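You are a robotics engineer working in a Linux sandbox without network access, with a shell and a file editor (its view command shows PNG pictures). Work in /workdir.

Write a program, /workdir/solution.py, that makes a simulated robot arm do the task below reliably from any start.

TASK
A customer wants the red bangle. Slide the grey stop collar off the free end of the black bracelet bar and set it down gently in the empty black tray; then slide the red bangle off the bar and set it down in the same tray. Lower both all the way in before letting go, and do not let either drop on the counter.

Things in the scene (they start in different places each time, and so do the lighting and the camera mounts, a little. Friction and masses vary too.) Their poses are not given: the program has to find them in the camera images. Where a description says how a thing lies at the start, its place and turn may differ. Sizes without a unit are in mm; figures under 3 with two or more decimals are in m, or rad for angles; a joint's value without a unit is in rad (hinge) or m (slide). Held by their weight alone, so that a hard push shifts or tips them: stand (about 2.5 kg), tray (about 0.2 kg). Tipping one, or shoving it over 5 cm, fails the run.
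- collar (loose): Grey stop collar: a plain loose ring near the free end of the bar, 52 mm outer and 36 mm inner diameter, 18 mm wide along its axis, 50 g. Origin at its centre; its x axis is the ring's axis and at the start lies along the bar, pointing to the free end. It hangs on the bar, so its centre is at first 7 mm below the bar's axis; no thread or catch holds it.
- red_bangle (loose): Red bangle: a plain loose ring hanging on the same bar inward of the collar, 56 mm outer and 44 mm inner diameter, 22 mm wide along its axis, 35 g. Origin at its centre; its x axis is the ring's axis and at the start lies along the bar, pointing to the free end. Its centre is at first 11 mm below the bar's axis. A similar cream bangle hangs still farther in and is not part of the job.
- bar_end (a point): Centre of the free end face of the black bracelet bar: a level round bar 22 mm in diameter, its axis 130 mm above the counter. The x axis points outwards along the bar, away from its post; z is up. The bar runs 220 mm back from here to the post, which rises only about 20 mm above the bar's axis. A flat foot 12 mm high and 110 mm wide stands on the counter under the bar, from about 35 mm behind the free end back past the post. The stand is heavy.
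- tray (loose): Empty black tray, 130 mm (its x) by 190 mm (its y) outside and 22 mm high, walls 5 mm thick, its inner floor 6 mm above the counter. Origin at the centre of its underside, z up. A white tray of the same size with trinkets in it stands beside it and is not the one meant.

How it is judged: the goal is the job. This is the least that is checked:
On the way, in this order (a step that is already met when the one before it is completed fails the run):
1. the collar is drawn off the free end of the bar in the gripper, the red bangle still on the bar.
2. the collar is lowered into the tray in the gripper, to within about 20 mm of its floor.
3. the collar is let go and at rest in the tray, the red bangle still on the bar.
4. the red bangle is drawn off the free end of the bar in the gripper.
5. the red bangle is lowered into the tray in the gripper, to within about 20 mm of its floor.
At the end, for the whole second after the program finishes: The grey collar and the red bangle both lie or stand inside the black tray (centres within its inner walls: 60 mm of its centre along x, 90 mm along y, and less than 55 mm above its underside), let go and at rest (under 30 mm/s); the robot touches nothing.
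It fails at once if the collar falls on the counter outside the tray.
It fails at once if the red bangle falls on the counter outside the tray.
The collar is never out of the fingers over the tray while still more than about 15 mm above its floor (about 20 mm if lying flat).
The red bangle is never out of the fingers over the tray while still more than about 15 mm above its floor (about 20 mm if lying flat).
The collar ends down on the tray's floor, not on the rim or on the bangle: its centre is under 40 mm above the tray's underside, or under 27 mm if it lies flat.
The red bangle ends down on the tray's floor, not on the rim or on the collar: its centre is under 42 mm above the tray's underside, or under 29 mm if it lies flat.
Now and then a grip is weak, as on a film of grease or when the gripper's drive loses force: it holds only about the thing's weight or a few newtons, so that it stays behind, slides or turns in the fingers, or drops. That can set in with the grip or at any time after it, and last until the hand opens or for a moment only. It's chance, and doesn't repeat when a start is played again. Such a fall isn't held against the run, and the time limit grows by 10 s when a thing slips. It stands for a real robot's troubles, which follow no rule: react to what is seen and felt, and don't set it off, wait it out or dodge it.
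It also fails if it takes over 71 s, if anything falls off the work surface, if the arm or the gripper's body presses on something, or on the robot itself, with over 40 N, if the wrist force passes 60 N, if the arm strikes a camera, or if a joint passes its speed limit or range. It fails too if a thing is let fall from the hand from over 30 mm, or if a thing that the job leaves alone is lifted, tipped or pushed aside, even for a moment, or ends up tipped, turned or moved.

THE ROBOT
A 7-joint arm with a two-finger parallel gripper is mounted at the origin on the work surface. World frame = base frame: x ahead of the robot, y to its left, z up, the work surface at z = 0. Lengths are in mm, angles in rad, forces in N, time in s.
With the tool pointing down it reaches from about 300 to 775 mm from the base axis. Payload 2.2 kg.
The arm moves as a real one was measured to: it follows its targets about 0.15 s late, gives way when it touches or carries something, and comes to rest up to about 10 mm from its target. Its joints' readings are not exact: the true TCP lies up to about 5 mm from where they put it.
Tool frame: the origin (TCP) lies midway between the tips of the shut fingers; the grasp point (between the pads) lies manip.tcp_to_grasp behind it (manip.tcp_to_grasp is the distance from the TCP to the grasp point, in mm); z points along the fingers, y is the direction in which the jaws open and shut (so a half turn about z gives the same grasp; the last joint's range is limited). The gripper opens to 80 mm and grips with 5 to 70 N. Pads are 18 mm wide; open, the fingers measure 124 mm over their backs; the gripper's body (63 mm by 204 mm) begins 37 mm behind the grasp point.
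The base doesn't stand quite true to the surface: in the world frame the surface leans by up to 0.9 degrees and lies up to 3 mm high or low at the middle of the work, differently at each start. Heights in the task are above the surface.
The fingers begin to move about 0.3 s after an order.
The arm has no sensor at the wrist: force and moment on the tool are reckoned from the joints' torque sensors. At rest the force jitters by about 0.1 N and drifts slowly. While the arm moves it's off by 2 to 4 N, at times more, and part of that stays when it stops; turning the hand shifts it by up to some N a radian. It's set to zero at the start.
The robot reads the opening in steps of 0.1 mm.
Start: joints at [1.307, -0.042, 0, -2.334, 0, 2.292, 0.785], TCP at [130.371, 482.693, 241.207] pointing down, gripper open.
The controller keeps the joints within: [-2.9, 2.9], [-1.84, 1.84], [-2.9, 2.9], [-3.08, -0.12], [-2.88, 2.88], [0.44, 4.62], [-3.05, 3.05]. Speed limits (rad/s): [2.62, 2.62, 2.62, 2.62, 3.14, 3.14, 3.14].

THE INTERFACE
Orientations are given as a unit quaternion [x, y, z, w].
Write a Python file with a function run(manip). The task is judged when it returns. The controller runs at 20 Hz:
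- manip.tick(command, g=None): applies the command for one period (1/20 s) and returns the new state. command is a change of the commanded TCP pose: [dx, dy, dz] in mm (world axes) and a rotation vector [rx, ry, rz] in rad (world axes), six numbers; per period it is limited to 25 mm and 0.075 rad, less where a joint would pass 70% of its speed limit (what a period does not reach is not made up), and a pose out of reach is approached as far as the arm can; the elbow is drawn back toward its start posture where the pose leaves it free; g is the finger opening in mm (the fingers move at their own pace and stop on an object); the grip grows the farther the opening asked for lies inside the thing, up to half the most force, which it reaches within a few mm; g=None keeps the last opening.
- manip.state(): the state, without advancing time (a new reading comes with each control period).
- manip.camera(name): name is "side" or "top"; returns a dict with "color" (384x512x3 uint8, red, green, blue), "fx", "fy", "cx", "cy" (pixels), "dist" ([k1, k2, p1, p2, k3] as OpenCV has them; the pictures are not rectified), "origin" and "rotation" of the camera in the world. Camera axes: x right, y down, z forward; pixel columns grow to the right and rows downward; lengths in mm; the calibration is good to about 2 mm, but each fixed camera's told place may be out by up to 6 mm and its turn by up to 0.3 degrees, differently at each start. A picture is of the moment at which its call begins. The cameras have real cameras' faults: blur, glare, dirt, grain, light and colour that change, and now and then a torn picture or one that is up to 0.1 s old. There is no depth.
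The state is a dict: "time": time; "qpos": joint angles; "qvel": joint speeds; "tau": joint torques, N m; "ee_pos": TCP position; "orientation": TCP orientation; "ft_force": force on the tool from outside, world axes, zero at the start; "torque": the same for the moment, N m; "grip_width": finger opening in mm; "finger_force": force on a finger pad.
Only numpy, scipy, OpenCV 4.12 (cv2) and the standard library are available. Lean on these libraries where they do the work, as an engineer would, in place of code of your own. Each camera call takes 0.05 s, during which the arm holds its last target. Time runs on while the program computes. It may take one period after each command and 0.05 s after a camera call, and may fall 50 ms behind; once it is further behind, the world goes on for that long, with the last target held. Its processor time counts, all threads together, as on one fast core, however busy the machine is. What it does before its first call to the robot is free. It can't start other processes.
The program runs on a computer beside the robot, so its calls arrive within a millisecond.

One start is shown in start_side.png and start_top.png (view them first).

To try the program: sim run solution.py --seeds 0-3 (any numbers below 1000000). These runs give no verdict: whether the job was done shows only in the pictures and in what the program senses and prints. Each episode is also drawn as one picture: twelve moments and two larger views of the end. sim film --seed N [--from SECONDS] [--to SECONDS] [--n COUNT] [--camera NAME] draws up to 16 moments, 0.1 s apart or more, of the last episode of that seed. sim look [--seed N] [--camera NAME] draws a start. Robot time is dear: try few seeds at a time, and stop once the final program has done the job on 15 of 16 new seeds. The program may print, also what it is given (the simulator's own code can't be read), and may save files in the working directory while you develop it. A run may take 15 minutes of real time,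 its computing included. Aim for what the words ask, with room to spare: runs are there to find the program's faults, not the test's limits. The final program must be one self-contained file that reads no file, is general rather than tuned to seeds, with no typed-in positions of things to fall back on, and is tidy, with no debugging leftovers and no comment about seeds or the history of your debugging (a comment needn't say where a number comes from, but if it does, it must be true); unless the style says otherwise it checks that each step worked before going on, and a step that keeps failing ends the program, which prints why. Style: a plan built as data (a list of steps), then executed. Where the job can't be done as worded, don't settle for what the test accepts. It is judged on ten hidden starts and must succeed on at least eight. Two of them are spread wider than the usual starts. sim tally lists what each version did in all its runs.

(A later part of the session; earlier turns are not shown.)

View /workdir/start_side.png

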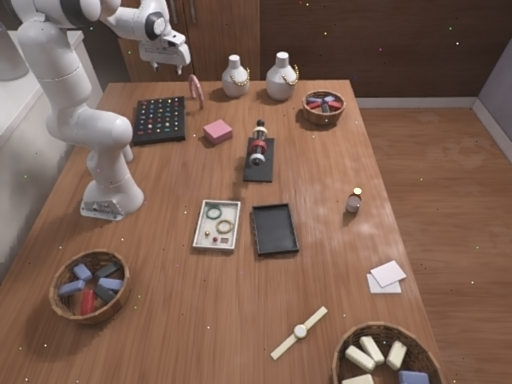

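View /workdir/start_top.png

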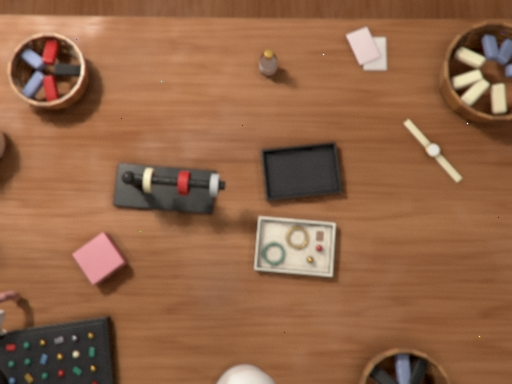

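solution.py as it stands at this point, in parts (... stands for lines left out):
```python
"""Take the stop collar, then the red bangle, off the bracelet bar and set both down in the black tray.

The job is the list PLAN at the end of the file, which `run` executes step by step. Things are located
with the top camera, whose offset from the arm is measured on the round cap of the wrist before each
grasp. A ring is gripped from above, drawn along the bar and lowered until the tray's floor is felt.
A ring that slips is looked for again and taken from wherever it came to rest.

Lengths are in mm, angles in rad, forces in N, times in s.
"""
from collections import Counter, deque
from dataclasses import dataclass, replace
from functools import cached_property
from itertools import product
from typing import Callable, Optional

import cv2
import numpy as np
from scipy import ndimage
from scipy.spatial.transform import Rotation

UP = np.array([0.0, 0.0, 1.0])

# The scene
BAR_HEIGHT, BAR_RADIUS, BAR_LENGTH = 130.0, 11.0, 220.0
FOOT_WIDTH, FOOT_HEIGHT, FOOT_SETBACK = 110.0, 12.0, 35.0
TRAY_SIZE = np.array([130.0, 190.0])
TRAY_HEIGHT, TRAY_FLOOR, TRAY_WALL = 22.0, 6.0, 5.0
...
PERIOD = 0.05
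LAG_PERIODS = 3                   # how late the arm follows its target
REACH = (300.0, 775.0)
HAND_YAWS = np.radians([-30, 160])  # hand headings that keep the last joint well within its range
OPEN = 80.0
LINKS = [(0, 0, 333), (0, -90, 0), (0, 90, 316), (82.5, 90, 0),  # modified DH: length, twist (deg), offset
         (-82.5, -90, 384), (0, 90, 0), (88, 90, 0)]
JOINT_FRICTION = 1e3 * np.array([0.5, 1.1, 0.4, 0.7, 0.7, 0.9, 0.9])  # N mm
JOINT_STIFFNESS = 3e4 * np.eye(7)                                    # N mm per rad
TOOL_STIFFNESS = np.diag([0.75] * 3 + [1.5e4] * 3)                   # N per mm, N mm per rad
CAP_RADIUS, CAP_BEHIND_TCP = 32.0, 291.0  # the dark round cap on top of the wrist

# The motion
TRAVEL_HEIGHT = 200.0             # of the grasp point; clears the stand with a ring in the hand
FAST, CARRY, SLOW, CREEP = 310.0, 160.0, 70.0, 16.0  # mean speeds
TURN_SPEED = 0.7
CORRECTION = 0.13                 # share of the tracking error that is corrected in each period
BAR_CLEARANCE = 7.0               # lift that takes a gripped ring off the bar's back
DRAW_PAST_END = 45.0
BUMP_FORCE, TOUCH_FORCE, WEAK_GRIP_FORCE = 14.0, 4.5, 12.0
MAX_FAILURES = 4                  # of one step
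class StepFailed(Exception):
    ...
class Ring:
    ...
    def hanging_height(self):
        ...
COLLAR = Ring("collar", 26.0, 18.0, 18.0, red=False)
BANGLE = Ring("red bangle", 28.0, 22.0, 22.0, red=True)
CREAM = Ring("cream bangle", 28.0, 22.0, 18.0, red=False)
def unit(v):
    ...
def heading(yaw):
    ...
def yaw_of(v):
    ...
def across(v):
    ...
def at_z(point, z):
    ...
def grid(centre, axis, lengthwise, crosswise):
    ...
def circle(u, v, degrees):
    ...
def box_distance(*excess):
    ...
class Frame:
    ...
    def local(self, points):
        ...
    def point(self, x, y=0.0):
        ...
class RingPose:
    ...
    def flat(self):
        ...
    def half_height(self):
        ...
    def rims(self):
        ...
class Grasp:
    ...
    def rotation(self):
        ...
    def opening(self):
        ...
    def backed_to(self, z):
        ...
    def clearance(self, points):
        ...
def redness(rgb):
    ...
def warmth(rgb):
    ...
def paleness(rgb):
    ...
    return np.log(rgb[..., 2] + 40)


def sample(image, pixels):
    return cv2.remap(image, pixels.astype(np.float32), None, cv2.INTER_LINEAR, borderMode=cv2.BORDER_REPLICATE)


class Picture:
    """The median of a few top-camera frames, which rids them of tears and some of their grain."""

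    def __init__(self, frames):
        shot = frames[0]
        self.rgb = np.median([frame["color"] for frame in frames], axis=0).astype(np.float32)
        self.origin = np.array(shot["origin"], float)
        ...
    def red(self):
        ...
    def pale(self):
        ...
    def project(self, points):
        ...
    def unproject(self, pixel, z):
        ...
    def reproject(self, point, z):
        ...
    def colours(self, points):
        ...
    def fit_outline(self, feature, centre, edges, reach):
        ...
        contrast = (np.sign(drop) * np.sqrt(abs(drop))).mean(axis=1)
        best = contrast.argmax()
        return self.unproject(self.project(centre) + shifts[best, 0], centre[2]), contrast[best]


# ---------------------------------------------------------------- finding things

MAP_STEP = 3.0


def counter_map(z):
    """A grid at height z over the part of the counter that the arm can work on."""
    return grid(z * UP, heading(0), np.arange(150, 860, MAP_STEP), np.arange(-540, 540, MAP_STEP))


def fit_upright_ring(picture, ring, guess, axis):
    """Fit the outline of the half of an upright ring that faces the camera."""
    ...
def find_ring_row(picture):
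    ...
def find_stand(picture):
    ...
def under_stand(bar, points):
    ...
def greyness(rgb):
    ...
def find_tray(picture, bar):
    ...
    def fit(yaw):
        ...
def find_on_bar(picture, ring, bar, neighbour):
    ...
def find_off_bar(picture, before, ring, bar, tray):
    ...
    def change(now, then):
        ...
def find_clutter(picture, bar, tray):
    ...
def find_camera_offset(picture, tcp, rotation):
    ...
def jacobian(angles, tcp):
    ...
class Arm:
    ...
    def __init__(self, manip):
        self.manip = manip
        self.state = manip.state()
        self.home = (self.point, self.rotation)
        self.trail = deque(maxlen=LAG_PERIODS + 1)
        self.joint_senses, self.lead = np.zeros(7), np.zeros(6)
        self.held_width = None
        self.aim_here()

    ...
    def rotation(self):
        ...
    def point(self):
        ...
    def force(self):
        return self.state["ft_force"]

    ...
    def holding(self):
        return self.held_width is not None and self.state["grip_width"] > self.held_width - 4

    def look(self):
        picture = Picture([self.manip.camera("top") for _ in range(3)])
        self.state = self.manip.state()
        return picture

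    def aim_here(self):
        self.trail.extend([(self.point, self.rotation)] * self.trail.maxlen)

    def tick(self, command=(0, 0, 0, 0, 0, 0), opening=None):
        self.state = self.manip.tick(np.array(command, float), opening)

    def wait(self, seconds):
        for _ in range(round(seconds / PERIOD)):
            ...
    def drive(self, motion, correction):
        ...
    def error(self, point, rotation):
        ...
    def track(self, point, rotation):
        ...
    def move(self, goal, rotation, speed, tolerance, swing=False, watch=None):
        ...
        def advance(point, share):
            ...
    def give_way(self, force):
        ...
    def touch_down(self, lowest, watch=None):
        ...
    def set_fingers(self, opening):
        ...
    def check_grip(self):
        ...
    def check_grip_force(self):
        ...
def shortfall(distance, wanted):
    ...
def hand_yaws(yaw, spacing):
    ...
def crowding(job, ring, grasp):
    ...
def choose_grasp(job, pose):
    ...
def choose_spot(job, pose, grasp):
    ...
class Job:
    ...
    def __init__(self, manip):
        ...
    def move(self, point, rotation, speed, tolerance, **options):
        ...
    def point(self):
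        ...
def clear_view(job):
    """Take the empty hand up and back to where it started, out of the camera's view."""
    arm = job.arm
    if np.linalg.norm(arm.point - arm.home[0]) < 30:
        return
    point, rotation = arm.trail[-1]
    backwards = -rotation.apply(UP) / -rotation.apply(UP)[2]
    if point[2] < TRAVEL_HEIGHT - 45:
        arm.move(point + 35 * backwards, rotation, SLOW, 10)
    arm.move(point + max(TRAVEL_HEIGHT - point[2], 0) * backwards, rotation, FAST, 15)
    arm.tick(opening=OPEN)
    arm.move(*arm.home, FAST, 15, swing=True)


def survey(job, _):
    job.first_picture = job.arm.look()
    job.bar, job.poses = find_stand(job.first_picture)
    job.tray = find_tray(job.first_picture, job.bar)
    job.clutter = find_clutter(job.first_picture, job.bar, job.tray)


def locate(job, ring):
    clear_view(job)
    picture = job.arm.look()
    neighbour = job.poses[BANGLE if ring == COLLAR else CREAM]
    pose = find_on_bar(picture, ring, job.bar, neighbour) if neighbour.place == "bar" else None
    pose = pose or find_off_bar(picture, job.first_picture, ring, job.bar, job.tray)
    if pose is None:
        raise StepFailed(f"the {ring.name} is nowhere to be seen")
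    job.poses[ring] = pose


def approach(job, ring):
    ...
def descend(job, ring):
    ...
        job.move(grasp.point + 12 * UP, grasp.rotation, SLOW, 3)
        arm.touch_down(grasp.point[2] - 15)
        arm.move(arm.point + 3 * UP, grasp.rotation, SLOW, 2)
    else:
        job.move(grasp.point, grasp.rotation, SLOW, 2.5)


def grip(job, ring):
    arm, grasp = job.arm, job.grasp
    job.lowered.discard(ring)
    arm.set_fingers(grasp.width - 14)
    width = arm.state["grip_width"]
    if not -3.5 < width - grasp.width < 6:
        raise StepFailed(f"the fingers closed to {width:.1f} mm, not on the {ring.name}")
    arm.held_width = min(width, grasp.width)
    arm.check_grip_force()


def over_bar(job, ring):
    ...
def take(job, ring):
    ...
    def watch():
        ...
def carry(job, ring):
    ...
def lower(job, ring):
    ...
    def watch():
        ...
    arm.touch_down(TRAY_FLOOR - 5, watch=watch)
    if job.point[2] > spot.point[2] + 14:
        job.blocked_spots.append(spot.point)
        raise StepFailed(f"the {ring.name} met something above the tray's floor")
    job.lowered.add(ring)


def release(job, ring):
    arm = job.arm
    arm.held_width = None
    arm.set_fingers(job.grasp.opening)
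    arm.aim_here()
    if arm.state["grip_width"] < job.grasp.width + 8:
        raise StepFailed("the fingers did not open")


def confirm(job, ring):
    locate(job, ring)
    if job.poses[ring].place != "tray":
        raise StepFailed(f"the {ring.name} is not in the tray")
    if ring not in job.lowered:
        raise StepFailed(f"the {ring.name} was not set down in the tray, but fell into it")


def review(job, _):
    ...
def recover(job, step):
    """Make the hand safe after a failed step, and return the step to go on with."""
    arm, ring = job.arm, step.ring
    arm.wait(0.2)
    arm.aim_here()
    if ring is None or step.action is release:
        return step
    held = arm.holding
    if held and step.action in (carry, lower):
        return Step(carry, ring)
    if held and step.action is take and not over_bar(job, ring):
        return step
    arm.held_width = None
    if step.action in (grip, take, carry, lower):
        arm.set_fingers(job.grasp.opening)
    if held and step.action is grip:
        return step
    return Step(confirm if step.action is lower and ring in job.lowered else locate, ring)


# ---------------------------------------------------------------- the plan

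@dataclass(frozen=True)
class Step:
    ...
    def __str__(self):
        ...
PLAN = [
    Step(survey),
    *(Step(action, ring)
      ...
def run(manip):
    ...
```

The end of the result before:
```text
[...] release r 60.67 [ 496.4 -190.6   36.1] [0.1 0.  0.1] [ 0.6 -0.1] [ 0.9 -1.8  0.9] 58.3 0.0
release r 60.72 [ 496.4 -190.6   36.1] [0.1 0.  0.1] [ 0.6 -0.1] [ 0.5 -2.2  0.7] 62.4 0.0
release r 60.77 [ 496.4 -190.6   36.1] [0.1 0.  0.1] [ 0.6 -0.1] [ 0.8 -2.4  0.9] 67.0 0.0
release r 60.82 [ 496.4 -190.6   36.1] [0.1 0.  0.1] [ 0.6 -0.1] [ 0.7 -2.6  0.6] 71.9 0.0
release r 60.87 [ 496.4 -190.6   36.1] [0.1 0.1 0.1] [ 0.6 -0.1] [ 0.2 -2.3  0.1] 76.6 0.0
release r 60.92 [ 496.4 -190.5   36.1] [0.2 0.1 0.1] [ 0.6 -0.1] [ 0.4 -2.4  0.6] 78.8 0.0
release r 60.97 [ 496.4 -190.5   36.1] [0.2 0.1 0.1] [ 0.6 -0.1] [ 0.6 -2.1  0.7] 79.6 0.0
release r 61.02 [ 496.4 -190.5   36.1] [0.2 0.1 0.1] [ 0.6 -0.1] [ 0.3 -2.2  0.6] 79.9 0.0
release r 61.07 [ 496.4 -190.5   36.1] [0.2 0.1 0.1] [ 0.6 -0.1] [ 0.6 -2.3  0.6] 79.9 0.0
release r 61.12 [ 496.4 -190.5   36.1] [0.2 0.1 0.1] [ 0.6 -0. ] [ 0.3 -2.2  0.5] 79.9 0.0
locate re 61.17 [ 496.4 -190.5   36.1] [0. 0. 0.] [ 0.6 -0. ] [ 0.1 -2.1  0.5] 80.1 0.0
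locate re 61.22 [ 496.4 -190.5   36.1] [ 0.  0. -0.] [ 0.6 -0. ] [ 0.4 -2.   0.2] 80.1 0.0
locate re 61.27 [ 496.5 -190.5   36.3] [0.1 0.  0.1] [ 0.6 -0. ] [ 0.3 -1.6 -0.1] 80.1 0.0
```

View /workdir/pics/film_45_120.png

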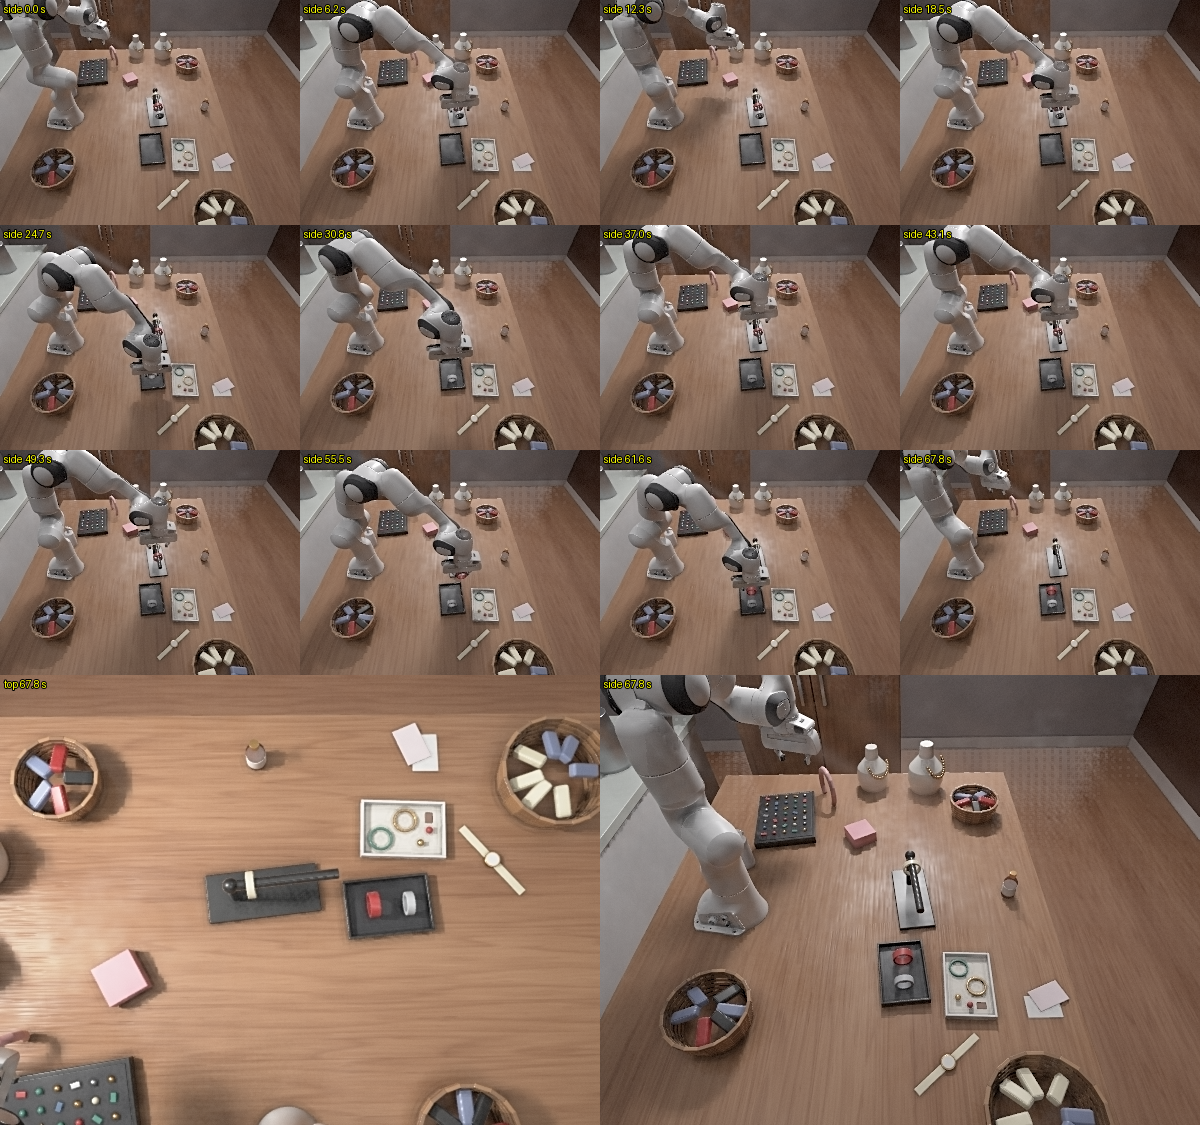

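```bash
cd /workdir; python3 - <<'E'
s=open('solution.py').read()
def rep(a,b):
    global s
    assert a in s,a
    s=s.replace(a,b,1)
rep('''        self.held_width = None
        self.aim_here()
''','''        self.recent_forces = deque([self.state["ft_force"]], maxlen=3)
        self.held_width = None
        self.aim_here()
''')
rep('''        return self.state["ft_force"]
''','''        return np.median(self.recent_forces, axis=0)
''')
rep('''np.array(command, float), opening)
''','''np.array(command, float), opening)
        self.recent_forces.append(self.state["ft_force"])
''')
rep('''    backwards = -rotation.apply(UP) / -rotation.apply(UP)[2]
''','''    fingers = rotation.apply(UP)
    backwards = fingers / fingers[2]
''')
rep('''    if held and step.action is grip:
        return step
''','''    if held and step.action is grip:
        return step
    if held and step.action is take:  # the ring hangs on the bar again, right between the fingers
        centre = at_z(job.bar.point(job.bar.local(job.point)[0]), ring.hanging_height)
        job.poses[ring] = replace(job.poses[ring], centre=centre)
        job.grasp = replace(job.grasp, point=centre)
        return Step(descend, ring)
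''')
rep('''class Picture:''','''class Picture:''')
rep('''    def aim_here(self):
''','''    def aim_here(self):
        """Restart the path from where the hand now is."""
''')
rep('''def survey(job, _):
''','''def survey(job, _):
    """Find the stand with its rings, the black tray and whatever else is on the counter."""
''')
rep('''def locate(job, ring):
''','''def locate(job, ring):
    """Find out where the ring is now."""
''')
rep('''def grip(job, ring):
''','''def grip(job, ring):
    """Close the fingers, and check that they hold the ring firmly."""
''')
rep('''def release(job, ring):
''','''def release(job, _):
    """Let go of the ring."""
''')
rep('''def confirm(job, ring):
''','''def confirm(job, ring):
    """Look whether the ring is in the tray; one that fell in is to be set down again properly."""
''')
rep("import cv2\n","import cv2\n")
rep("MAP_STEP = 3.0\n\n\n","")
rep("# The motion\n","# The pictures\nMAP_STEP = 3.0                    # cell size of the maps of the counter\n\n# The motion\n")
rep("from wherever it came to rest.","from where it came to rest.")
open('solution.py','w').write(s)
E
cat solution.py; awk 'length>120' solution.py; python3 -m pyflakes solution.py
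```

```text
"""Take the stop collar, then the red bangle, off the bracelet bar and set both down in the black tray.

The job is the list PLAN at the end of the file, which `run` executes step by step. Things are located
with the top camera, whose offset from the arm is measured on the round cap of the wrist before each
grasp. A ring is gripped from above, drawn along the bar and lowered until the tray's floor is felt.
A ring that slips is looked for again and taken from where it came to rest.

Lengths are in mm, angles in rad, forces in N, times in s.
"""
from collections import Counter, deque
from dataclasses import dataclass, replace
from functools import cached_property
from itertools import product
from typing import Callable, Optional

import cv2
import numpy as np
from scipy import ndimage
from scipy.spatial.transform import Rotation

UP = np.array([0.0, 0.0, 1.0])

# The scene
BAR_HEIGHT, BAR_RADIUS, BAR_LENGTH = 130.0, 11.0, 220.0
FOOT_WIDTH, FOOT_HEIGHT, FOOT_SETBACK = 110.0, 12.0, 35.0
TRAY_SIZE = np.array([130.0, 190.0])
TRAY_HEIGHT, TRAY_FLOOR, TRAY_WALL = 22.0, 6.0, 5.0

# The robot
PERIOD = 0.05
LAG_PERIODS = 3                   # how late the arm follows its target
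REACH = (300.0, 775.0)
HAND_YAWS = np.radians([-30, 160])  # hand headings that keep the last joint well within its range
OPEN = 80.0
LINKS = [(0, 0, 333), (0, -90, 0), (0, 90, 316), (82.5, 90, 0),  # modified DH: length, twist (deg), offset
         (-82.5, -90, 384), (0, 90, 0), (88, 90, 0)]
JOINT_FRICTION = 1e3 * np.array([0.5, 1.1, 0.4, 0.7, 0.7, 0.9, 0.9])  # N mm
JOINT_STIFFNESS = 3e4 * np.eye(7)                                    # N mm per rad
TOOL_STIFFNESS = np.diag([0.75] * 3 + [1.5e4] * 3)                   # N per mm, N mm per rad
CAP_RADIUS, CAP_BEHIND_TCP = 32.0, 291.0  # the dark round cap on top of the wrist

# The pictures
MAP_STEP = 3.0                    # cell size of the maps of the counter

# The motion
TRAVEL_HEIGHT = 200.0             # of the grasp point; clears the stand with a ring in the hand
FAST, CARRY, SLOW, CREEP = 310.0, 160.0, 70.0, 16.0  # mean speeds
TURN_SPEED = 0.7
CORRECTION = 0.13                 # share of the tracking error that is corrected in each period
BAR_CLEARANCE = 7.0               # lift that takes a gripped ring off the bar's back
DRAW_PAST_END = 45.0
BUMP_FORCE, TOUCH_FORCE, WEAK_GRIP_FORCE = 14.0, 4.5, 12.0
MAX_FAILURES = 4                  # of one step


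class StepFailed(Exception):
    """A step did not have the effect it should have."""


@dataclass(frozen=True)
class Ring:
    name: str
    radius: float
    bore: float                   # inner radius
    width: float
    red: bool

    @property
    def hanging_height(self):
        return BAR_HEIGHT + BAR_RADIUS - self.bore


COLLAR = Ring("collar", 26.0, 18.0, 18.0, red=False)
BANGLE = Ring("red bangle", 28.0, 22.0, 22.0, red=True)
CREAM = Ring("cream bangle", 28.0, 22.0, 18.0, red=False)


# ---------------------------------------------------------------- geometry

def unit(v):
    return v / np.linalg.norm(v, axis=-1, keepdims=True)


def heading(yaw):
    return np.array([np.cos(yaw), np.sin(yaw), 0.0])


def yaw_of(v):
    return np.arctan2(v[1], v[0])


def across(v):
    return np.array([-v[1], v[0], 0.0])


def at_z(point, z):
    return np.array([point[0], point[1], z])


def grid(centre, axis, lengthwise, crosswise):
    """A level grid of points, its rows spaced along `axis`."""
    return centre + lengthwise[:, None, None] * axis + crosswise[None, :, None] * across(axis)


def circle(u, v, degrees):
    angles = np.radians(degrees)[:, None]
    return np.cos(angles) * u + np.sin(angles) * v


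def box_distance(*excess):
    """Signed distance to a box, from how far points lie beyond each pair of its faces."""
    excess = np.array(excess)
    return np.linalg.norm(np.maximum(excess, 0), axis=0) + np.minimum(excess.max(axis=0), 0)


@dataclass(frozen=True)
class Frame:
    """A level frame: the bar's (at its free end, axis outwards) or the tray's (at its centre)."""
    origin: np.ndarray
    axis: np.ndarray

    def local(self, points):
        return (points - self.origin) @ np.array([self.axis, across(self.axis)]).T

    def point(self, x, y=0.0):
        return self.origin + x * self.axis + y * across(self.axis)


@dataclass(frozen=True)
class RingPose:
    ring: Ring
    centre: np.ndarray
    axis: np.ndarray
    place: str                    # "bar", "tray" or "counter"

    @property
    def flat(self):
        return self.axis[2] > 0.5

    @property
    def half_height(self):
        return self.ring.width / 2 if self.flat else self.ring.radius

    def rims(self):
        u = heading(0) if self.flat else UP
        rim = self.centre + self.ring.radius * circle(u, np.cross(self.axis, u), np.arange(0, 360, 20))
        return np.vstack([rim + side * self.ring.width / 2 * self.axis for side in (-1, 1)])


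@dataclass(frozen=True)
class Grasp:
    point: np.ndarray
    yaw: float                    # heading of the tool's x axis; the jaws move across it
    tilt: float                   # about the jaws' direction
    width: float                  # of what lies between the pads

    @property
    def rotation(self):
        return Rotation.from_euler("xyz", [np.pi, self.tilt, self.yaw])

    @property
    def opening(self):
        return min(self.width + 28, OPEN)

    def backed_to(self, z):
        """The point at height z on the line along which the hand comes and goes."""
        fingers = self.rotation.apply(UP)
        return self.point + fingers * (z - self.point[2]) / fingers[2]

    def clearance(self, points):
        """Least distance from the points to the space that the open hand sweeps on its way in."""
        x, y, z = self.rotation.inv().apply(points - self.point).T
        finger_thickness = np.interp(-z, [0, 25], [14, 22])
        fingers = box_distance(abs(x) - 11, abs(y) - self.opening / 2 - finger_thickness, z - 9)
        body = box_distance(abs(x) - 32, abs(y) - 102, z + 37)
        wrist = box_distance(np.hypot(x, y) - 55, z + 100)
        return min(fingers.min(), body.min(), wrist.min())


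# ---------------------------------------------------------------- pictures

def redness(rgb):
    """High on red; low on wood, grey and black."""
    r, g, b = np.moveaxis(rgb + 12, -1, 0)
    return np.log(r / g) - 0.8 * np.maximum(np.log(g / b), 0)


def warmth(rgb):
    """High on wood; low on grey, black and white."""
    r, _, b = np.moveaxis(rgb + 8, -1, 0)
    return (r - b) / (r + b)


def paleness(rgb):
    """High on grey, cream and white; low on wood, red and black."""
    return np.log(rgb[..., 2] + 40)


def sample(image, pixels):
    return cv2.remap(image, pixels.astype(np.float32), None, cv2.INTER_LINEAR, borderMode=cv2.BORDER_REPLICATE)


class Picture:
    """The median of a few top-camera frames, which rids them of tears and some of their grain."""

    def __init__(self, frames):
        shot = frames[0]
        self.rgb = np.median([frame["color"] for frame in frames], axis=0).astype(np.float32)
        self.origin = np.array(shot["origin"], float)
        self.axes = Rotation.from_quat(shot["rotation"]).as_matrix()
        self.matrix = np.array([[shot["fx"], 0, shot["cx"]], [0, shot["fy"], shot["cy"]], [0, 0, 1]])
        self.dist = np.array(shot["dist"], float)

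    @cached_property
    def red(self):
        return redness(self.rgb)

    @cached_property
    def pale(self):
        return paleness(self.rgb)

    def project(self, points):
        local = (points - self.origin) @ self.axes
        pixels, _ = cv2.projectPoints(local.reshape(-1, 3), np.zeros(3), np.zeros(3), self.matrix, self.dist)
        return pixels.reshape(points.shape[:-1] + (2,))

    def unproject(self, pixel, z):
        xy = cv2.undistortPoints(np.array([[pixel]], float), self.matrix, self.dist).ravel()
        ray = self.axes @ np.append(xy, 1.0)
        return self.origin + ray * (z - self.origin[2]) / ray[2]

    def reproject(self, point, z):
        """The point at height z that is seen in the same place as `point`."""
        return self.origin + (point - self.origin) * (z - self.origin[2]) / (point[2] - self.origin[2])

    def colours(self, points):
        return sample(self.rgb, self.project(points))

    def fit_outline(self, feature, centre, edges, reach):
        """Slide an outline over `feature`, by up to `reach` pixels, to where it is high inside and low outside.

        `edges` lists (points along an edge, outward direction). Returns the moved centre and the contrast.
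        """
        pixels, normals = [], []
        for points, outward in edges:
            line = self.project(points)
            normal = unit(np.gradient(line, axis=0))[:, ::-1] * [1, -1]
            sign = np.sign(((self.project(points + outward) - line) * normal).sum(-1, keepdims=True))
            pixels.append(line)
            normals.append(normal * sign)
        pixels, normals = np.vstack(pixels), np.vstack(normals)
        steps = np.arange(-reach, reach + 0.01, 0.25)
        shifts = np.stack(np.meshgrid(steps, steps), -1).reshape(-1, 1, 2)
        drop = sample(feature, pixels - normals + shifts) - sample(feature, pixels + normals + shifts)
        contrast = (np.sign(drop) * np.sqrt(abs(drop))).mean(axis=1)
        best = contrast.argmax()
        return self.unproject(self.project(centre) + shifts[best, 0], centre[2]), contrast[best]


# ---------------------------------------------------------------- finding things

def counter_map(z):
    """A grid at height z over the part of the counter that the arm can work on."""
    return grid(z * UP, heading(0), np.arange(150, 860, MAP_STEP), np.arange(-540, 540, MAP_STEP))


def fit_upright_ring(picture, ring, guess, axis):
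    """Fit the outline of the half of an upright ring that faces the camera."""
    view = unit(picture.origin - guess)
    near = axis if view @ axis > 0 else -axis
    front = unit(view - (view @ axis) * axis)
    side = np.cross(axis, front)
    arc = circle(front, side, np.arange(-60, 61, 8))
    along = np.linspace(-0.35, 0.35, 8)[:, None] * ring.width * axis
    edges = [(guess - near * ring.width / 2 + ring.radius * arc, -near),
             (guess + near * ring.width / 2 + ring.bore * arc, near),
             (guess + along + ring.radius * side, side),
             (guess + along - ring.radius * side, -side)]
    return picture.fit_outline(picture.red if ring.red else picture.pale, guess, edges, reach=5)


def find_ring_row(picture):
    """Rough places of collar, red bangle and cream bangle: a red blob between two pale bands on a black bar."""
    area = counter_map(BANGLE.hanging_height)
    red = redness(picture.colours(area))
    blobs = cv2.GaussianBlur(red, (0, 0), 5) - cv2.GaussianBlur(red, (0, 0), 12)
    radius = np.hypot(area[..., 0], area[..., 1])
    peaks = (blobs == ndimage.maximum_filter(blobs, 15)) & (blobs > 0.02) & (radius > REACH[0]) & (radius < REACH[1])
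    distances = np.arange(-190, 191, 2.0)
    sides = [(sign * distances > 26) & (sign * distances < 170) for sign in (-1, 1)]
    rows = []
    for middle, yaw in product(area[peaks][np.argsort(-blobs[peaks])[:4]], np.radians(np.arange(0, 180, 4))):
        rgb = picture.colours(grid(middle, heading(yaw), distances, np.arange(-18, 19, 6.0)))
        strip = paleness(rgb)
        band = ndimage.uniform_filter1d(np.sort(strip, axis=1)[:, 1:4].mean(axis=1), 5)
        bar = ndimage.uniform_filter1d(strip[:, 2:5].mean(axis=1), 3)
        bands = band - np.maximum(np.roll(bar, 8), np.roll(bar, -8))
        first, last = (np.where(side, bands, -np.inf).argmax() for side in sides)
        tint = np.median(abs(warmth(rgb[first:last])))
        score = min(bands[first], bands[last]) * (1 - 2 * min(tint, 0.5))
        rows.append((score, middle, middle + distances[[first, last], None] * heading(yaw)))
    if not rows:
        raise StepFailed("nothing red is to be seen")
    _, bangle, pale = max(rows, key=lambda row: row[0])
    patch = np.arange(-4.0, 5.0)
    collar, cream = sorted(pale, key=lambda p: warmth(picture.colours(grid(p, heading(0), patch, patch))).mean())
    return {COLLAR: collar, BANGLE: bangle, CREAM: cream}


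def find_stand(picture):
    """The bar's frame, and the poses of the three rings on it."""
    centres = {ring: picture.reproject(p, ring.hanging_height) for ring, p in find_ring_row(picture).items()}
    axis = heading(yaw_of(centres[COLLAR] - centres[CREAM]))
    for _ in range(2):
        for ring in centres:
            centres[ring], contrast = fit_upright_ring(picture, ring, centres[ring], axis)
            if contrast < 0.2:
                raise StepFailed(f"the {ring.name} is not to be seen on the bar")
        axis = heading(yaw_of(centres[COLLAR] - centres[CREAM]))
    from_collar = Frame(at_z(centres[COLLAR], BAR_HEIGHT), axis)
    if abs(from_collar.local(centres[BANGLE])[1]) > 8:
        raise StepFailed("the three rings seen do not hang in a row")
    distances = np.arange(COLLAR.width / 2 + 3, 70)
    strip = picture.colours(grid(from_collar.origin, axis, distances, np.arange(-5, 6, 2.5)))
    brightening = ndimage.gaussian_filter1d(np.log(strip[..., 0].mean(axis=1) + 20), 2, order=1)
    bar = Frame(from_collar.point(distances[brightening.argmax()]), axis)
    return bar, {ring: RingPose(ring, centre, axis, "bar") for ring, centre in centres.items()}


def under_stand(bar, points):
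    x, y = np.moveaxis(bar.local(points), -1, 0)
    return (abs(y) < FOOT_WIDTH / 2) & (x < -FOOT_SETBACK) & (x > -BAR_LENGTH - 50)


def greyness(rgb):
    """1 where a map of the counter is colourless, 0 where it has the colour of the wood."""
    wood = warmth(np.median(rgb, axis=(0, 1)))
    return np.clip(2 - 2.2 * (warmth(rgb) + 0.1) / (wood + 0.1), 0, 1)


def find_tray(picture, bar):
    """The frame of the dark, colourless rectangle that has the tray's size."""
    area = counter_map(TRAY_HEIGHT / 2)
    rgb = cv2.GaussianBlur(picture.colours(area), (0, 0), 0.8)
    darkness = np.clip(3.6 - 3 * rgb[..., 0] / np.median(rgb[..., 0]), 0, 1)
    black = np.where(under_stand(bar, area), 0, greyness(rgb) * darkness).astype(np.float32)
    span = np.arange(-44, 45) * MAP_STEP
    window = grid(np.zeros(3), heading(0), span, span)

    def fit(yaw):
        beyond = (abs(Frame(np.zeros(3), heading(yaw)).local(window)) - TRAY_SIZE / 2).max(axis=-1)
        inside = np.clip(0.5 - beyond / MAP_STEP, 0, 1)
        border = (1 - inside) * (beyond < 14)
        kernel = inside / inside.sum() - 0.6 * border / border.sum()
        _, score, _, (col, row) = cv2.minMaxLoc(cv2.filter2D(black, -1, kernel, borderType=cv2.BORDER_CONSTANT))
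        return score, yaw, row, col

    _, rough, _, _ = max(map(fit, np.radians(np.arange(-90, 90, 10))))
    score, yaw, row, col = max(map(fit, rough + np.radians(np.arange(-6, 7, 1.5))))
    if score < 0.4:
        raise StepFailed("the black tray is not to be seen")
    return Frame(at_z(area[row, col], 0), heading(yaw))


< truncated lines 365-515 >
...IOD) + 2)[1:]
        progress = (1 - np.cos(np.pi * phase)) / 2
        path = start + progress[:, None] * (goal - start)
        if swing:
            polar = np.array([[np.hypot(*p[:2]), yaw_of(p)] for p in (start, goal)])
            radius, azimuth = (polar[0] + progress[:, None] * (polar[1] - polar[0])).T
            path[:, 0], path[:, 1] = radius * np.cos(azimuth), radius * np.sin(azimuth)
        free_force = self.force

        def advance(point, share):
            self.track(point, Rotation.from_rotvec(share * turn) * start_rotation)
            if watch:
                watch()
            if np.linalg.norm(self.force - free_force) > BUMP_FORCE:
                self.give_way(self.force - free_force)
                raise StepFailed("the hand ran into something")

        for point, share in zip(path, progress):
            advance(point, share)
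        misses = []
        for _ in range(30):
            advance(goal, 1.0)
            misses.append(np.linalg.norm(goal - self.point))
            if len(misses) > LAG_PERIODS and max(misses[-3:]) < tolerance:
                return
        if misses[-1] > tolerance + 4:
            raise StepFailed("the hand did not get to its goal")

    def give_way(self, force):
        """Take the load off a contact; the arm is about as stiff as 1 N per mm."""
        self.tick(np.r_[force, 0, 0, 0])
        self.wait(0.25)
        self.aim_here()

    def touch_down(self, lowest, watch=None):
        """Creep down until the hand, or what it holds, stalls against something."""
        point, rotation = self.trail[-1]
        heights, forces = [], []
        while self.point[2] > lowest and len(heights) < 100:
            drift = self.error(at_z(point, self.point[2]), rotation)
            self.drive(np.r_[-CREEP * PERIOD * UP, 0, 0, 0], CORRECTION * drift)
            heights.append(self.point[2])
            forces.append(self.force[2])
            if watch:
                watch()
            load = forces[-1] - np.median(forces[-20:][:10])
            stalled = len(heights) > 8 and heights[-6] - heights[-1] < CREEP * PERIOD
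            if load > (TOUCH_FORCE if stalled else 2 * TOUCH_FORCE):
                self.give_way(load * UP)
                return
        raise StepFailed("nothing was felt underneath")

    def set_fingers(self, opening):
        """Order an opening and wait until the fingers have stopped."""
        widths = deque(maxlen=4)
        for waited in range(40):
            self.tick(opening=opening)
            widths.append(self.state["grip_width"])
            if waited >= 8 and np.ptp(widths) < 0.3:
                return

    def check_grip(self):
        if not self.holding:
            raise StepFailed("the ring slipped out of the fingers")

    def check_grip_force(self):
        if self.state["finger_force"] < WEAK_GRIP_FORCE:
            raise StepFailed("the grip is weak")


# ---------------------------------------------------------------- choosing grasps and spots

def shortfall(distance, wanted):
    return max(0.0, wanted - distance)


def hand_yaws(yaw, spacing):
    """The usable hand headings that differ from `yaw` by multiples of `spacing`."""
    return np.arange(HAND_YAWS[0] + (yaw - HAND_YAWS[0]) % spacing, HAND_YAWS[1], spacing)


def crowding(job, ring, grasp):
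    """By how much a hand pose lacks the room it should have; 0 if it has all of it."""
    outline = [(x, y) for t in np.linspace(-1, 1, 31) for side in (-1, 1) for x, y in ((t, side), (side, t))]
    rim = [job.tray.point(*(xy * (TRAY_SIZE - TRAY_WALL) / 2)) + TRAY_HEIGHT * UP for xy in np.array(outline)]
    bar = np.array([job.bar.point(x) for x in np.arange(-BAR_LENGTH, 1, 10)])
    rings = [pose.rims() for other, pose in job.poses.items() if other != ring]
    radius = np.hypot(*grasp.point[:2])
    pointing_out = grasp.rotation.apply(UP) @ heading(yaw_of(grasp.point))  # straightens the wrist to a singularity
    return (2 * shortfall(grasp.clearance(np.vstack([rim, job.clutter])), 6)
            + shortfall(grasp.clearance(np.vstack(rings)), 12)
            + shortfall(grasp.clearance(bar) - BAR_RADIUS, 20)
            + shortfall(min(radius - REACH[0], REACH[1] - radius), 20)
            + 80 * max(pointing_out, 0.0))


def choose_grasp(job, pose):
    """Across the ring's diameter, or for a ring that stands in a tight place, across its width at the top."""
    ring = pose.ring
    if pose.place == "bar":
        return Grasp(pose.centre, hand_yaws(yaw_of(pose.axis), np.pi)[0], 0.0, 2 * ring.radius)
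    if not REACH[0] < np.hypot(*pose.centre[:2]) < REACH[1]:
        raise StepFailed(f"the {ring.name} lies out of reach")
    tilts = np.radians([0, -15, 15, -30, 30])
    if pose.flat:
        grasps = [Grasp(pose.centre + 2 * UP, yaw, tilt, 2 * ring.radius)
                  for yaw, tilt in product(hand_yaws(0, np.pi / 12), tilts)]
    else:
        grasps = [Grasp(pose.centre, yaw, tilt, 2 * ring.radius)
                  for yaw, tilt in product(hand_yaws(yaw_of(pose.axis), np.pi), tilts)]
        grasps += [Grasp(pose.centre + (ring.radius - 7) * UP, yaw, tilt, ring.width)
                   for yaw, tilt in product(hand_yaws(yaw_of(across(pose.axis)), np.pi), tilts)]
    return min(grasps, key=lambda g: crowding(job, ring, g) + 8 * abs(g.tilt) + 2 * (g.width == ring.width)
               + 0.5 * abs(g.yaw - np.pi / 2))


def choose_spot(job, pose, grasp):
    """The hand pose that sets the held ring on a free part of the tray's floor, square to the walls."""
    others = [other.rims()[:, :2] for ring, other in job.poses.items() if ring != pose.ring]
    others = np.vstack(others + [np.reshape(job.blocked_spots, (-1, 3))[:, :2]])
    options = []
    for x, y, yaw in product((0, -18, 18), (-55, -40, 0, 40, 55), hand_yaws(yaw_of(job.tray.axis), np.pi / 2)):
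        turn = Rotation.from_rotvec((yaw - grasp.yaw) * UP)
        centre = at_z(job.tray.point(x, y), TRAY_FLOOR + pose.half_height)
        rims = replace(pose, centre=centre, axis=turn.apply(pose.axis)).rims()
        spot = replace(grasp, point=centre + turn.apply(grasp.point - pose.centre), yaw=yaw)
        to_walls = (TRAY_SIZE / 2 - TRAY_WALL - abs(job.tray.local(rims))).min()
        to_others = np.linalg.norm(rims[:, None, :2] - others, axis=-1).min()
        cost = (crowding(job, pose.ring, spot) + 2 * shortfall(to_walls, 15) + 2 * shortfall(to_others, 25)
                + 0.05 * (abs(x) + abs(abs(y) - 40)) + abs(yaw - grasp.yaw)
                - 0.005 * np.linalg.norm(centre - job.bar.origin))
        options.append((cost, spot))
    return min(options, key=lambda option: option[0])[1]


# ---------------------------------------------------------------- the steps

class Job:
    """The arm and what is known of the scene. Places are the camera's; the arm's are `offset` from them."""

    def __init__(self, manip):
        self.arm = Arm(manip)
        self.first_picture = self.bar = self.tray = self.clutter = None
        self.poses = {}
        self.offset = np.zeros(3)
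        self.grasp = self.spot = None
        self.blocked_spots = []
        self.lowered = set()

    def move(self, point, rotation, speed, tolerance, **options):
        self.arm.move(point + self.offset, rotation, speed, tolerance, **options)

    @property
    def point(self):
        return self.arm.point - self.offset


def clear_view(job):
    """Take the empty hand up and back to where it started, out of the camera's view."""
    arm = job.arm
    if np.linalg.norm(arm.point - arm.home[0]) < 30:
        return
    point, rotation = arm.trail[-1]
    fingers = rotation.apply(UP)
    backwards = fingers / fingers[2]
    if point[2] < TRAVEL_HEIGHT - 45:
        arm.move(point + 35 * backwards, rotation, SLOW, 10)
    arm.move(point + max(TRAVEL_HEIGHT - point[2], 0) * backwards, rotation, FAST, 15)
    arm.tick(opening=OPEN)
    arm.move(*arm.home, FAST, 15, swing=True)


def survey(job, _):
    """Find the stand with its rings, the black tray and whatever else is on the counter."""
    job.first_picture = job.arm.look()
    job.bar, job.poses = find_stand(job.first_picture)
    job.tray = find_tray(job.first_picture, job.bar)
    job.clutter = find_clutter(job.first_picture, job.bar, job.tray)


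def locate(job, ring):
    """Find out where the ring is now."""
    clear_view(job)
    picture = job.arm.look()
    neighbour = job.poses[BANGLE if ring == COLLAR else CREAM]
    pose = find_on_bar(picture, ring, job.bar, neighbour) if neighbour.place == "bar" else None
    pose = pose or find_off_bar(picture, job.first_picture, ring, job.bar, job.tray)
    if pose is None:
        raise StepFailed(f"the {ring.name} is nowhere to be seen")
    job.poses[ring] = pose


def approach(job, ring):
    """Hover over the ring and measure there how camera and arm differ."""
    arm = job.arm
    job.grasp = choose_grasp(job, job.poses[ring])
    arm.tick(opening=job.grasp.opening)
    job.move(job.grasp.backed_to(TRAVEL_HEIGHT), job.grasp.rotation, FAST, 3, swing=True)
    arm.wait(0.25)
    picture = arm.look()
    job.offset = find_camera_offset(picture, arm.state["ee_pos"], arm.rotation)


def descend(job, ring):
    """Bring the open fingers to either side of the ring; for a flat one, feel for what it lies on."""
    arm, grasp = job.arm, job.grasp
    job.move(grasp.backed_to(grasp.point[2] + 45), grasp.rotation, CARRY, 6)
    if job.poses[ring].flat:
        job.move(grasp.point + 12 * UP, grasp.rotation, SLOW, 3)
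        arm.touch_down(grasp.point[2] - 15)
        arm.move(arm.point + 3 * UP, grasp.rotation, SLOW, 2)
    else:
        job.move(grasp.point, grasp.rotation, SLOW, 2.5)


def grip(job, ring):
    """Close the fingers, and check that they hold the ring firmly."""
    arm, grasp = job.arm, job.grasp
    job.lowered.discard(ring)
    arm.set_fingers(grasp.width - 14)
    width = arm.state["grip_width"]
    if not -3.5 < width - grasp.width < 6:
        raise StepFailed(f"the fingers closed to {width:.1f} mm, not on the {ring.name}")
    arm.held_width = min(width, grasp.width)
    arm.check_grip_force()


def over_bar(job, ring):
    """Whether the held ring is far enough in to stay on the bar if the hand opens."""
    return job.poses[ring].place == "bar" and job.bar.local(job.point)[0] < -ring.width / 2 - 4


def take(job, ring):
    """Draw the ring off the free end of the bar, or lift it from where it fell."""
    arm, grasp = job.arm, job.grasp

    def watch():
        arm.check_grip()
        if over_bar(job, ring):
            arm.check_grip_force()

    if job.poses[ring].place == "bar":
        height = grasp.point[2] + BAR_CLEARANCE
        legs = [(at_z(job.bar.point(job.bar.local(job.point)[0]), height), SLOW, 3),
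                (at_z(job.bar.point(DRAW_PAST_END), height), SLOW, 6)]
    else:
        legs = [(grasp.backed_to(job.point[2] + 25), SLOW, 8), (grasp.backed_to(TRAVEL_HEIGHT), CARRY, 10)]
    for point, speed, tolerance in legs:
        job.move(point, grasp.rotation, speed, tolerance, watch=watch)


def carry(job, ring):
    """Bring the ring over a free spot in the tray."""
    arm = job.arm
    job.spot = choose_spot(job, job.poses[ring], job.grasp)
    height = BAR_HEIGHT if job.poses[ring].place == "bar" else TRAVEL_HEIGHT
    if job.point[2] < height - 20:
        job.move(at_z(job.point, height), arm.rotation, SLOW, 10, watch=arm.check_grip)
    job.move(job.spot.backed_to(height), job.spot.rotation, CARRY, 8, watch=arm.check_grip)


def lower(job, ring):
    """Lower the ring until it is felt to stand on the tray's floor."""
    arm, spot = job.arm, job.spot

    def watch():
        arm.check_grip()
        if job.point[2] < spot.point[2] + 8:
            job.lowered.add(ring)

    job.move(spot.point + 18 * UP, spot.rotation, CARRY * 0.7, 3, watch=watch)
    arm.touch_down(TRAY_FLOOR - 5, watch=watch)
    if job.point[2] > spot.point[2] + 14:
        job.blocked_spots.append(spot.point)
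        raise StepFailed(f"the {ring.name} met something above the tray's floor")
    job.lowered.add(ring)


def release(job, _):
    """Let go of the ring."""
    arm = job.arm
    arm.held_width = None
    arm.set_fingers(job.grasp.opening)
    arm.aim_here()
    if arm.state["grip_width"] < job.grasp.width + 8:
        raise StepFailed("the fingers did not open")


def confirm(job, ring):
    """Look whether the ring is in the tray; one that fell in is to be set down again properly."""
    locate(job, ring)
    if job.poses[ring].place != "tray":
        raise StepFailed(f"the {ring.name} is not in the tray")
    if ring not in job.lowered:
        raise StepFailed(f"the {ring.name} was not set down in the tray, but fell into it")


def review(job, _):
    """Make sure that setting down the bangle has left the collar where it belongs."""
    confirm(job, COLLAR)


def recover(job, step):
    """Make the hand safe after a failed step, and return the step to go on with."""
    arm, ring = job.arm, step.ring
    arm.wait(0.2)
    arm.aim_here()
    if ring is None or step.action is release:
        return step
    held = arm.holding
    if held and step.action in (carry, lower):
        return Step(carry, ring)
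    if held and step.action is take and not over_bar(job, ring):
        return step
    arm.held_width = None
    if step.action in (grip, take, carry, lower):
        arm.set_fingers(job.grasp.opening)
    if held and step.action is grip:
        return step
    if held and step.action is take:  # the ring hangs on the bar again, right between the fingers
        centre = at_z(job.bar.point(job.bar.local(job.point)[0]), ring.hanging_height)
        job.poses[ring] = replace(job.poses[ring], centre=centre)
        job.grasp = replace(job.grasp, point=centre)
        return Step(descend, ring)
    return Step(confirm if step.action is lower and ring in job.lowered else locate, ring)


# ---------------------------------------------------------------- the plan

@dataclass(frozen=True)
class Step:
    action: Callable
    ring: Optional[Ring] = None

    def __str__(self):
        return self.action.__name__ + (f" {self.ring.name}" if self.ring else "")


PLAN = [
    Step(survey),
    *(Step(action, ring)
      for ring in (COLLAR, BANGLE)
      for action in (locate, approach, descend, grip, take, carry, lower, release, confirm)),
    Step(review),
]


def run(manip):
    job = Job(manip)
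    failures = Counter()
    index = 0
    while index < len(PLAN):
        step = PLAN[index]
        try:
            step.action(job, step.ring)
            index += 1
        except StepFailed as reason:
            failures[step] += 1
            print(f"{job.arm.state['time']:.1f} s: '{step}' failed: {reason}.")
            if failures[step] >= MAX_FAILURES:
                print(f"Stopping, because '{step}' keeps failing.")
                return
            index = PLAN.index(recover(job, step))
    print(f"{job.arm.state['time']:.1f} s: the collar and the red bangle are in the black tray.")
```

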